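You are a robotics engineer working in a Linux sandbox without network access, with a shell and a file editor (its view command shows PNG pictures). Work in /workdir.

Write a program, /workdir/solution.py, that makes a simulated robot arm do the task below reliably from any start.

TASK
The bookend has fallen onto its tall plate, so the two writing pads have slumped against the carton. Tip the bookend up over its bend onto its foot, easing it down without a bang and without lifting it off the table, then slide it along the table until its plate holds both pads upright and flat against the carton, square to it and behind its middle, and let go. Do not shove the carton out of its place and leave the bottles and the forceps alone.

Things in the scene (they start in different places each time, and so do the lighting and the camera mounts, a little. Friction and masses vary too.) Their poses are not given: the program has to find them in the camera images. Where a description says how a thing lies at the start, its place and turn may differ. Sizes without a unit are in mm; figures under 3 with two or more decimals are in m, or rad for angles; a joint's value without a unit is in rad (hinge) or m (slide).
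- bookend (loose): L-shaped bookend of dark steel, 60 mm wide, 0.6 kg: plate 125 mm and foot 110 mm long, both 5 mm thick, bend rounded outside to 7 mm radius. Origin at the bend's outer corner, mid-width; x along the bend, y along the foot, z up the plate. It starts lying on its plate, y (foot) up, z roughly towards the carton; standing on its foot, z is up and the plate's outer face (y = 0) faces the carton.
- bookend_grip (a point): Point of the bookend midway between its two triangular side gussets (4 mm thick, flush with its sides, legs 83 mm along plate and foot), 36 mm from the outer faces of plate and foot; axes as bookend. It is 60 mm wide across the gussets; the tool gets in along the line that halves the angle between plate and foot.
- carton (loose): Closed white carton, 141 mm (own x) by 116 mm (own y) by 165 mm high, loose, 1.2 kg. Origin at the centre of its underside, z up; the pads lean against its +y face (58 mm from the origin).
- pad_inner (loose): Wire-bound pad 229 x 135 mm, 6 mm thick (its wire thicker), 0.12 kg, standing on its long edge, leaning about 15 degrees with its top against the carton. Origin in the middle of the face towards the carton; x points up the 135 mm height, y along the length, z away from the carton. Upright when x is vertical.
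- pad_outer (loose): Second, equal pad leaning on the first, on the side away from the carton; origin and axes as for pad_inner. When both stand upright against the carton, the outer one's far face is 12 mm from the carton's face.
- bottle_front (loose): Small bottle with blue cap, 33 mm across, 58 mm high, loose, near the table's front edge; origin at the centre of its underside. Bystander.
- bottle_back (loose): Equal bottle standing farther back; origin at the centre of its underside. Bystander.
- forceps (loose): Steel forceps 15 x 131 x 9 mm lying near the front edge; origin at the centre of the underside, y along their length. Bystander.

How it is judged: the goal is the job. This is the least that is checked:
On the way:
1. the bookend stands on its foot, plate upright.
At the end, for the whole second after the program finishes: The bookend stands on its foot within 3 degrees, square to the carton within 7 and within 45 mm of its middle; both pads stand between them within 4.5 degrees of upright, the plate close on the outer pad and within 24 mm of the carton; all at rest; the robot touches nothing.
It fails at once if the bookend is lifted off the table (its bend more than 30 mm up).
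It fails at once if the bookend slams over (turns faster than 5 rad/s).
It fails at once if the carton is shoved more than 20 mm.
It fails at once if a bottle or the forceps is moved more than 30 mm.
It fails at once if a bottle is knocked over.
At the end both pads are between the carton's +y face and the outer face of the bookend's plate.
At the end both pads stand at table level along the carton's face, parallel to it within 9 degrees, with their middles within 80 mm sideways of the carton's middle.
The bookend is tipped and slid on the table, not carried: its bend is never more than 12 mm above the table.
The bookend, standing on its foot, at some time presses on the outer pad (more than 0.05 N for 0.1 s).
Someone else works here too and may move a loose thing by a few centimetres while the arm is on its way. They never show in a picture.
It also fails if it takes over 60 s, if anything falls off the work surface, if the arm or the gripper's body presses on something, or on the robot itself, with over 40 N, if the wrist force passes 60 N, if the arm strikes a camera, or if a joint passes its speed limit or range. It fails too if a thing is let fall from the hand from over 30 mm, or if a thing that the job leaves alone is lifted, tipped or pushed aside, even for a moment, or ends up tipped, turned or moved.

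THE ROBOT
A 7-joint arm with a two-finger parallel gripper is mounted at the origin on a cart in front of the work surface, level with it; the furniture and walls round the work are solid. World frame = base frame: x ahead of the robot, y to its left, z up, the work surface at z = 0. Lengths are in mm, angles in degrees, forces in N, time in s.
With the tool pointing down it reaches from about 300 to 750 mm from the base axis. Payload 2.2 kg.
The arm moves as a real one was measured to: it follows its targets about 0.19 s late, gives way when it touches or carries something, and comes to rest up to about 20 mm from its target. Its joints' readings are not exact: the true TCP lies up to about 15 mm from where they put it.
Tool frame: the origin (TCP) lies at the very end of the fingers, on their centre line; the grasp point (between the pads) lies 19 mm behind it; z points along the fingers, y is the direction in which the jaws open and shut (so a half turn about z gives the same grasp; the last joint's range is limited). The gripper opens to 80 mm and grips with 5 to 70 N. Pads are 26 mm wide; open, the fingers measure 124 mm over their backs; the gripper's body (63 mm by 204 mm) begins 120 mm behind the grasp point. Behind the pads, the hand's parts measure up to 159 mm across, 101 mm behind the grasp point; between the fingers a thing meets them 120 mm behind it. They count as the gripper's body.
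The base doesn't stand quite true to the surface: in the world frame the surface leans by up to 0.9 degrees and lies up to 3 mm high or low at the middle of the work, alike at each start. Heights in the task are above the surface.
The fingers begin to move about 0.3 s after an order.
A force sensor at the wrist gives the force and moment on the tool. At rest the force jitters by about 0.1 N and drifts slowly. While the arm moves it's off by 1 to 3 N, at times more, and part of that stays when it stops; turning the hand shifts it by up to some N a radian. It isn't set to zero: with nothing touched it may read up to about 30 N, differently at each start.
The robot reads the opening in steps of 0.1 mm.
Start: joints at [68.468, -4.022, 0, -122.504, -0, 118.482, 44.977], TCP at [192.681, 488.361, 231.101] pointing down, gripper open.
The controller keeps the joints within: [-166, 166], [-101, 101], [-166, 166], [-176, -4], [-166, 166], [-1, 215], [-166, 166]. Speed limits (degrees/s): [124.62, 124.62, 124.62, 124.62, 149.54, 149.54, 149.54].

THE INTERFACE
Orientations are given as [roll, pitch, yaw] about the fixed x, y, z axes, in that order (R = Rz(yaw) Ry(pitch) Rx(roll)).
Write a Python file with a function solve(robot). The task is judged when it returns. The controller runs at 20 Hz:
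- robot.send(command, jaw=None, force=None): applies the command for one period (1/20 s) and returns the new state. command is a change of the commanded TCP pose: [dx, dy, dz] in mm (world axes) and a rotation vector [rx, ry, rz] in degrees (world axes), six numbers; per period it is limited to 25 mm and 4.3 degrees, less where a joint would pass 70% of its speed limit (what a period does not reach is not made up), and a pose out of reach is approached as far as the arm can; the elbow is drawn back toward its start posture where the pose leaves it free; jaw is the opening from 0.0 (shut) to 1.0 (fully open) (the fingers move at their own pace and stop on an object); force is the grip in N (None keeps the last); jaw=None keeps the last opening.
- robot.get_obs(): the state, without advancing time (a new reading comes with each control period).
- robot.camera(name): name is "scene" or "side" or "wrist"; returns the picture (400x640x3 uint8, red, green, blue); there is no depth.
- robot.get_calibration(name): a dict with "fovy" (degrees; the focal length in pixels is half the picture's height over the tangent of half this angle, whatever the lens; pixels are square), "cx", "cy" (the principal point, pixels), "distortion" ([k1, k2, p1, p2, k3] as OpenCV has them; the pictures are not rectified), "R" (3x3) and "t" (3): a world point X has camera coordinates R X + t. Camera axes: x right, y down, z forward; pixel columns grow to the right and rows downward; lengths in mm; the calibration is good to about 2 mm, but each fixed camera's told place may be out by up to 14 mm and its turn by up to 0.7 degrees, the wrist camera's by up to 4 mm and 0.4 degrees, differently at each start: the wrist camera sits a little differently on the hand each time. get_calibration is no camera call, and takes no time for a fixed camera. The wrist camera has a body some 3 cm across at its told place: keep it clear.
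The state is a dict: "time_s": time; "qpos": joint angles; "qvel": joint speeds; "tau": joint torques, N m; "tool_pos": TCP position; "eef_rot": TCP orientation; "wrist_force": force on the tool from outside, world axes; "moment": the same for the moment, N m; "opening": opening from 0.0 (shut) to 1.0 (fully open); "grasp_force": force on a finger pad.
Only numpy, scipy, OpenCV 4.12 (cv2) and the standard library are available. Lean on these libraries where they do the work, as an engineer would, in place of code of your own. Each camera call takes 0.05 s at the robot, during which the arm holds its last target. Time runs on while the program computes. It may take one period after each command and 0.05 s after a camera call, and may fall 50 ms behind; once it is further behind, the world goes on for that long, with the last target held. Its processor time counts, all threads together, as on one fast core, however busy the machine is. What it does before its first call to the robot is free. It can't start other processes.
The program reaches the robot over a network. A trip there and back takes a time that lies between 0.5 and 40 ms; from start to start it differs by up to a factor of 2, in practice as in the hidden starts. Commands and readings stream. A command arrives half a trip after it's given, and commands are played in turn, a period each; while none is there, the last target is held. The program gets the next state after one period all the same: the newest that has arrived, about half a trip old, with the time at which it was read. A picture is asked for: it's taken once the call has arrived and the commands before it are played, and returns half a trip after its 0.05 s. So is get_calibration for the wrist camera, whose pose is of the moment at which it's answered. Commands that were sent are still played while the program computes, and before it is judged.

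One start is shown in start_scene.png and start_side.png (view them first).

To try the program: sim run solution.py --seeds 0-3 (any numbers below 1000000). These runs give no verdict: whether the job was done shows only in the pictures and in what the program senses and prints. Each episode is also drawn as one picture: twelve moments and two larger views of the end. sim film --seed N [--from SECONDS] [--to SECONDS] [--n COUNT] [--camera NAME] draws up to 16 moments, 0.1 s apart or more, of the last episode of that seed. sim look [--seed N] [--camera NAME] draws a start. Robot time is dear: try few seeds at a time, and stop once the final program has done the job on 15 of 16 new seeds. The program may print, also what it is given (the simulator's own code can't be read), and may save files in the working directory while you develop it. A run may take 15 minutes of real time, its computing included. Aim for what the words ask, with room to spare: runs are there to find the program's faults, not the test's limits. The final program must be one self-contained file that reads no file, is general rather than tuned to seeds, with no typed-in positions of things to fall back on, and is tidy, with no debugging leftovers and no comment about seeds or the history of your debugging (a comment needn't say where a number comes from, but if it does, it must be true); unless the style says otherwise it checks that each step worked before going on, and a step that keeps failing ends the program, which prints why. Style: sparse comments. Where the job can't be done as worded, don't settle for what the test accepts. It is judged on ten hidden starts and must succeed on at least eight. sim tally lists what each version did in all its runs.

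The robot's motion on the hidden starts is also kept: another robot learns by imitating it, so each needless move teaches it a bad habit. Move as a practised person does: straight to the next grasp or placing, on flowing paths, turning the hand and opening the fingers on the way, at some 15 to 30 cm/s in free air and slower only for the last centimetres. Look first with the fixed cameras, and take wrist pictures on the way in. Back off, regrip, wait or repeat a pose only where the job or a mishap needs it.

View /workdir/start_scene.png

View /workdir/start_side.png

```bash
cd /workdir; ls -la; sim --help; sim run --help; sim look --help; sim film --help; nproc; python3 -V
```

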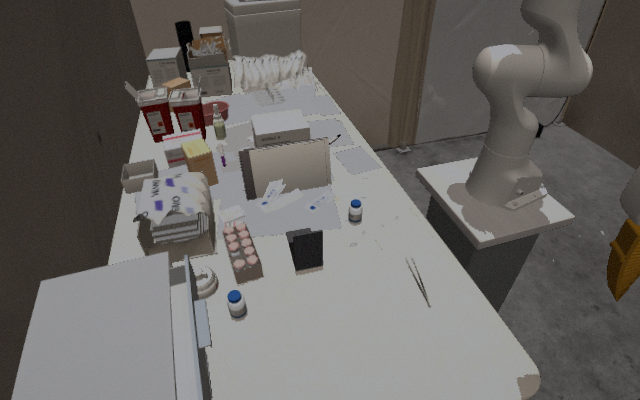

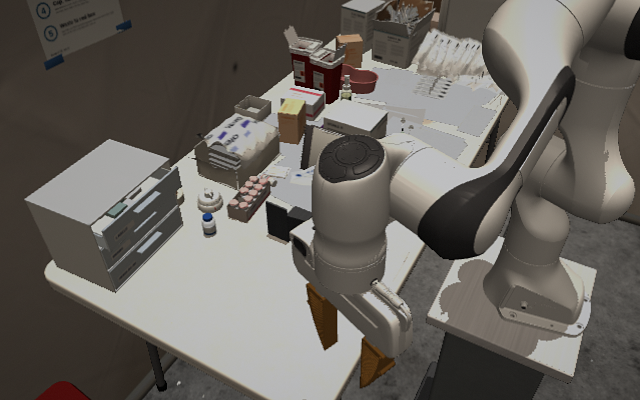

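```text
total 728
drwxr-xr-x  3 agent agent   4096 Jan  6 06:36 .
drwxr-xr-x 23 root  root    4096 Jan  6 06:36 ..
drwxr-xr-x  2 agent agent   4096 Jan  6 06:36 pics
-rw-r--r--  1 agent agent 387190 Jan  1  1970 start_scene.png
-rw-r--r--  1 agent agent 343675 Jan  1  1970 start_side.png
usage: sim [-h] {run,look,film,tally} ...

positional arguments:
  {run,look,film,tally}

options:
  -h, --help            show this help message and exit
usage: sim run [-h] [--seeds SEEDS] [--film] program

positional arguments:
  program

options:
  -h, --help     show this help message and exit
  --seeds SEEDS
  --film
usage: sim look [-h] [--seed SEED] [--camera CAMERA]

options:
  -h, --help       show this help message and exit
  --seed SEED
  --camera CAMERA
usage: sim film [-h] [--seed SEED] [--from START] [--to STOP] [--n N]
                [--camera CAMERA]

options:
  -h, --help       show this help message and exit
  --seed SEED
  --from START
  --to STOP
  --n N
  --camera CAMERA
4
Python 3.13.15
```

```bash
cd /workdir; mkdir -p d; cat > cap.py <<'E'
import numpy as np, cv2, pickle, os, glob
def solve(robot):
    o=robot.get_obs()
    out={'obs':o}
    for n in ['scene','side','wrist']:
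        out[n]=(robot.camera(n),robot.get_calibration(n))
    k=len(glob.glob('d/cap*.pkl'))
    pickle.dump(out,open(f'd/cap{k}.pkl','wb'))
    print(k,o)
    for n in ['scene','side','wrist']: print(n,out[n][1])
E
sim run cap.py --seeds 0-3; ls d pics; sim tally
```

```text
seed 0: ran (1.51 s)
  peaks (forces smoothed over 0.04 s; joint_speed as a share of its limit): {'wrist_N': 0.05, 'joint_speed': 0.0}
  printed:
    3 {'time_s': 0.0, 'qpos': array([ 6.84681803e+01, -3.95830091e+00,  5.37651956e-04, -1.22903486e+02,
           -2.82119272e-06,  1.18469682e+02,  4.49777299e+01]), 'qvel': array([-0.1344136 , -0.07909268, -0.09030817, -0.02661324,  0.0715195 ,
            0.1950025 ,  0.0202216 ]), 'tau': array([ 5.57249152e-02, -2.85481726e+01,  1.75582768e-02,  2.36973280e+01,
            5.63724797e-01,  2.69087945e+00,  3.02454058e-02]), 'tool_pos': array([191.52544182, 485.43800709, 227.2705154 ]), 'eef_rot': array([179.99995591,   0.47550306,  68.46817475]), 'wrist_force': array([  7.88342769,  15.38303188, -25.78131857]), 'moment': array([ 0.38372006, -0.48675256, -0.17502584]), 'grasp_force': 0.0, 'opening': 1.0002484472049689}
    scene {'fovy': 57.61778136766387, 'cx': 321.4358813687743, 'cy': 199.33599707657999, 'distortion': array([-0.07291215,  0.        ,  0.        ,  0.        ,  0.        ]), 'R': array([[-0.95135   ,  0.30781781, -0.01346761],
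           [ 0.20196711,  0.59000272, -0.78173274],
           [-0.23268533, -0.74642145, -0.62346816]]), 't': array([453.8304983 , -32.20010171, 988.22389011])}
    side {'fovy': 41.044136426521504, 'cx': 313.98683625697197, 'cy': 200.60329943663763, 'distortion': array([0.01505997, 0.        , 0.        , 0.        , 0.        ]), 'R': array([[-0.89050748, -0.454932  , -0.00577151],
           [-0.28347768,  0.56472677, -0.77506392],
           [ 0.3558607 , -0.68856412, -0.63185648]]), 't': array([ 426.67183178,  187.93710315, 1215.129141  ])}
    wrist {'fovy': 62.78718530098402, 'cx': 318.81625605627505, 'cy': 202.04905286203962, 'distortion': array([-0.01697019,  0.        ,  0.        ,  0.        ,  0.        ]), 'R': array([[ 9.30518404e-01, -3.66245137e-01,  1.31909832e-05],
           [-3.54775783e-01, -9.01369292e-01,  2.48329504e-01],
           [-9.09375830e-02, -2.31079853e-01, -9.68675620e-01]]), 't': array([-10.38999478, 472.92346784, 547.51376787])}
seed 1: ran (1.5 s)
  peaks (forces smoothed over 0.04 s; joint_speed as a share of its limit): {'wrist_N': 0.05, 'joint_speed': 0.0}
  printed:
    0 {'time_s': 0.0, 'qpos': array([ 6.84685231e+01, -3.95798673e+00,  5.95561250e-05, -1.22903827e+02,
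            9.40218276e-05,  1.18470589e+02,  4.49770523e+01]), 'qvel': array([-0.11427504, -0.02794793,  0.17243857,  0.09252554,  0.08880658,
            0.09046761,  0.05967672]), 'tau': array([ 5.74693657e-02, -2.85351923e+01,  2.37984130e-02,  2.37127797e+01,
            5.75287544e-01,  2.69586482e+00,  3.00421681e-02]), 'tool_pos': array([191.52682867, 485.43943043, 227.26625769]), 'eef_rot': array([-179.99992071,    0.4752517 ,   68.46867236]), 'wrist_force': array([  2.35463086, -14.50033355,  -6.64361627]), 'moment': array([-0.16348328,  0.04745925, -0.17797695]), 'grasp_force': 0.0, 'opening': 1.0002484472049689}
    scene {'fovy': 57.61778136766387, 'cx': 321.4358813687743, 'cy': 199.33599707657999, 'distortion': array([-0.07291215,  0.        ,  0.        ,  0.        ,  0.        ]), 'R': array([[-0.96688916,  0.25516444, -0.00405648],
           [ 0.16672782,  0.6195845 , -0.76701818],
           [-0.19320243, -0.74229789, -0.64161255]]), 't': array([504.76234181, -55.69755681, 986.00914823])}
    side {'fovy': 41.044136426521504, 'cx': 313.98683625697197, 'cy': 200.60329943663763, 'distortion': array([0.01505997, 0.        , 0.        , 0.        , 0.        ]), 'R': array([[-9.00009341e-01, -4.35870290e-01, -5.25813429e-04],
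           [-2.78968457e-01,  5.76955731e-01, -7.67657921e-01],
           [ 3.34902652e-01, -6.90752615e-01, -6.40859610e-01]]), 't': array([ 422.15057668,  190.8617097 , 1237.90472387])}
    wrist {'fovy': 62.78718530098402, 'cx': 318.81625605627505, 'cy': 202.04905286203962, 'distortion': array([-0.01697019,  0.        ,  0.        ,  0.        ,  0.        ]), 'R': array([[ 9.30518461e-01, -3.66244992e-01,  1.34671739e-05],
           [-3.54775703e-01, -9.01369313e-01,  2.48329545e-01],
           [-9.09373132e-02, -2.31080003e-01, -9.68675610e-01]]), 't': array([-10.39405783, 472.92328204, 547.51291502])}
seed 2: ran (1.48 s)
  peaks (forces smoothed over 0.04 s; joint_speed as a share of its limit): {'wrist_N': 0.05, 'joint_speed': 0.0}
  printed:
    2 {'time_s': 0.0, 'qpos': array([ 6.84689846e+01, -3.95797500e+00,  2.80045406e-04, -1.22903518e+02,
           -2.78960353e-04,  1.18470864e+02,  4.49772807e+01]), 'qvel': array([ 0.08915205,  0.02699944,  0.10627776, -0.12701317,  0.07180588,
            0.0201981 ,  0.01710626]), 'tau': array([ 5.54907444e-02, -2.85471068e+01,  4.39822640e-03,  2.36971864e+01,
            5.67280907e-01,  2.69176041e+00,  1.62050854e-02]), 'tool_pos': array([191.52387873, 485.44466219, 227.26905118]), 'eef_rot': array([179.99973577,   0.47467912,  68.46930296]), 'wrist_force': array([ -0.58735754,  -5.66099129, -22.08098382]), 'moment': array([ 0.20096289,  0.3030251 , -0.08434369]), 'grasp_force': 0.0, 'opening': 1.0002484472049689}
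    scene {'fovy': 57.61778136766387, 'cx': 321.4358813687743, 'cy': 199.33599707657999, 'distortion': array([-0.07291215,  0.        ,  0.        ,  0.        ,  0.        ]), 'R': array([[-0.96491197,  0.26253163,  0.00469409],
           [ 0.16471826,  0.61913612, -0.76781401],
           [-0.20448175, -0.74009973, -0.64065561]]), 't': array([471.39477295, -35.73455505, 979.21082987])}
    side {'fovy': 41.044136426521504, 'cx': 313.98683625697197, 'cy': 200.60329943663763, 'distortion': array([0.01505997, 0.        , 0.        , 0.        , 0.        ]), 'R': array([[-0.88726918, -0.46061939, -0.02414915],
           [-0.2786567 ,  0.57701321, -0.76772794],
           [ 0.36756476, -0.67445202, -0.64032072]]), 't': array([ 473.43289319,  190.30258195, 1216.63206599])}
    wrist {'fovy': 62.78718530098402, 'cx': 318.81625605627505, 'cy': 202.04905286203962, 'distortion': array([-0.01697019,  0.        ,  0.        ,  0.        ,  0.        ]), 'R': array([[ 9.30518376e-01, -3.66245206e-01,  1.32682533e-05],
           [-3.54775854e-01, -9.01369223e-01,  2.48329655e-01],
           [-9.09375861e-02, -2.31080015e-01, -9.68675582e-01]]), 't': array([-10.39974168, 472.9257337 , 547.5133837 ])}
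seed 3: ran (1.51 s)
  peaks (forces smoothed over 0.04 s; joint_speed as a share of its limit): {'wrist_N': 0.05, 'joint_speed': 0.0}
  printed:
    1 {'time_s': 0.0, 'qpos': array([ 6.84686521e+01, -3.95803668e+00, -6.23632312e-05, -1.22903557e+02,
            5.55423954e-04,  1.18470408e+02,  4.49773888e+01]), 'qvel': array([ 0.01726574,  0.05417951, -0.00343099, -0.09494834,  0.00508477,
           -0.09786167, -0.00085308]), 'tau': array([ 6.86692016e-02, -2.85415637e+01,  1.11751336e-02,  2.36853320e+01,
            5.66943441e-01,  2.69929454e+00,  3.27512265e-02]), 'tool_pos': array([191.52542042, 485.44118825, 227.26862005]), 'eef_rot': array([-179.99951131,    0.47511207,   68.46812319]), 'wrist_force': array([ 7.21078474, -0.12359997,  0.48860946]), 'moment': array([-0.00074142, -0.09925338, -0.05291468]), 'grasp_force': 0.0, 'opening': 1.0002484472049689}
    scene {'fovy': 57.61778136766387, 'cx': 321.4358813687743, 'cy': 199.33599707657999, 'distortion': array([-0.07291215,  0.        ,  0.        ,  0.        ,  0.        ]), 'R': array([[-0.96334286,  0.26805159,  0.01090275],
           [ 0.16109416,  0.61049301, -0.77546564],
           [-0.21452085, -0.74528292, -0.63129563]]), 't': array([471.24168916, -29.88769431, 999.16983075])}
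    side {'fovy': 41.044136426521504, 'cx': 313.98683625697197, 'cy': 200.60329943663763, 'distortion': array([0.01505997, 0.        , 0.        , 0.        , 0.        ]), 'R': array([[-0.86786899, -0.49608546,  0.02650744],
           [-0.33378221,  0.54274787, -0.77072316],
           [ 0.36795769, -0.67773444, -0.63661854]]), 't': array([ 436.75694807,  215.71261425, 1225.16745489])}
    wrist {'fovy': 62.78718530098402, 'cx': 318.81625605627505, 'cy': 202.04905286203962, 'distortion': array([-0.01697019,  0.        ,  0.        ,  0.        ,  0.        ]), 'R': array([[ 9.30518404e-01, -3.66245137e-01,  1.31909832e-05],
           [-3.54775783e-01, -9.01369292e-01,  2.48329504e-01],
           [-9.09375830e-02, -2.31079853e-01, -9.68675620e-01]]), 't': array([-10.39284572, 472.92335856, 547.51315992])}
4 run
d:
cap0.pkl
cap1.pkl
cap2.pkl
cap3.pkl

pics:
version 1, cap.py: 4 runs, on seeds 0-3; peak wrist force 0 N, highest fall 0 mm, largest shift of a thing to be left alone 0 mm
The program as it stands hasn't run.
```

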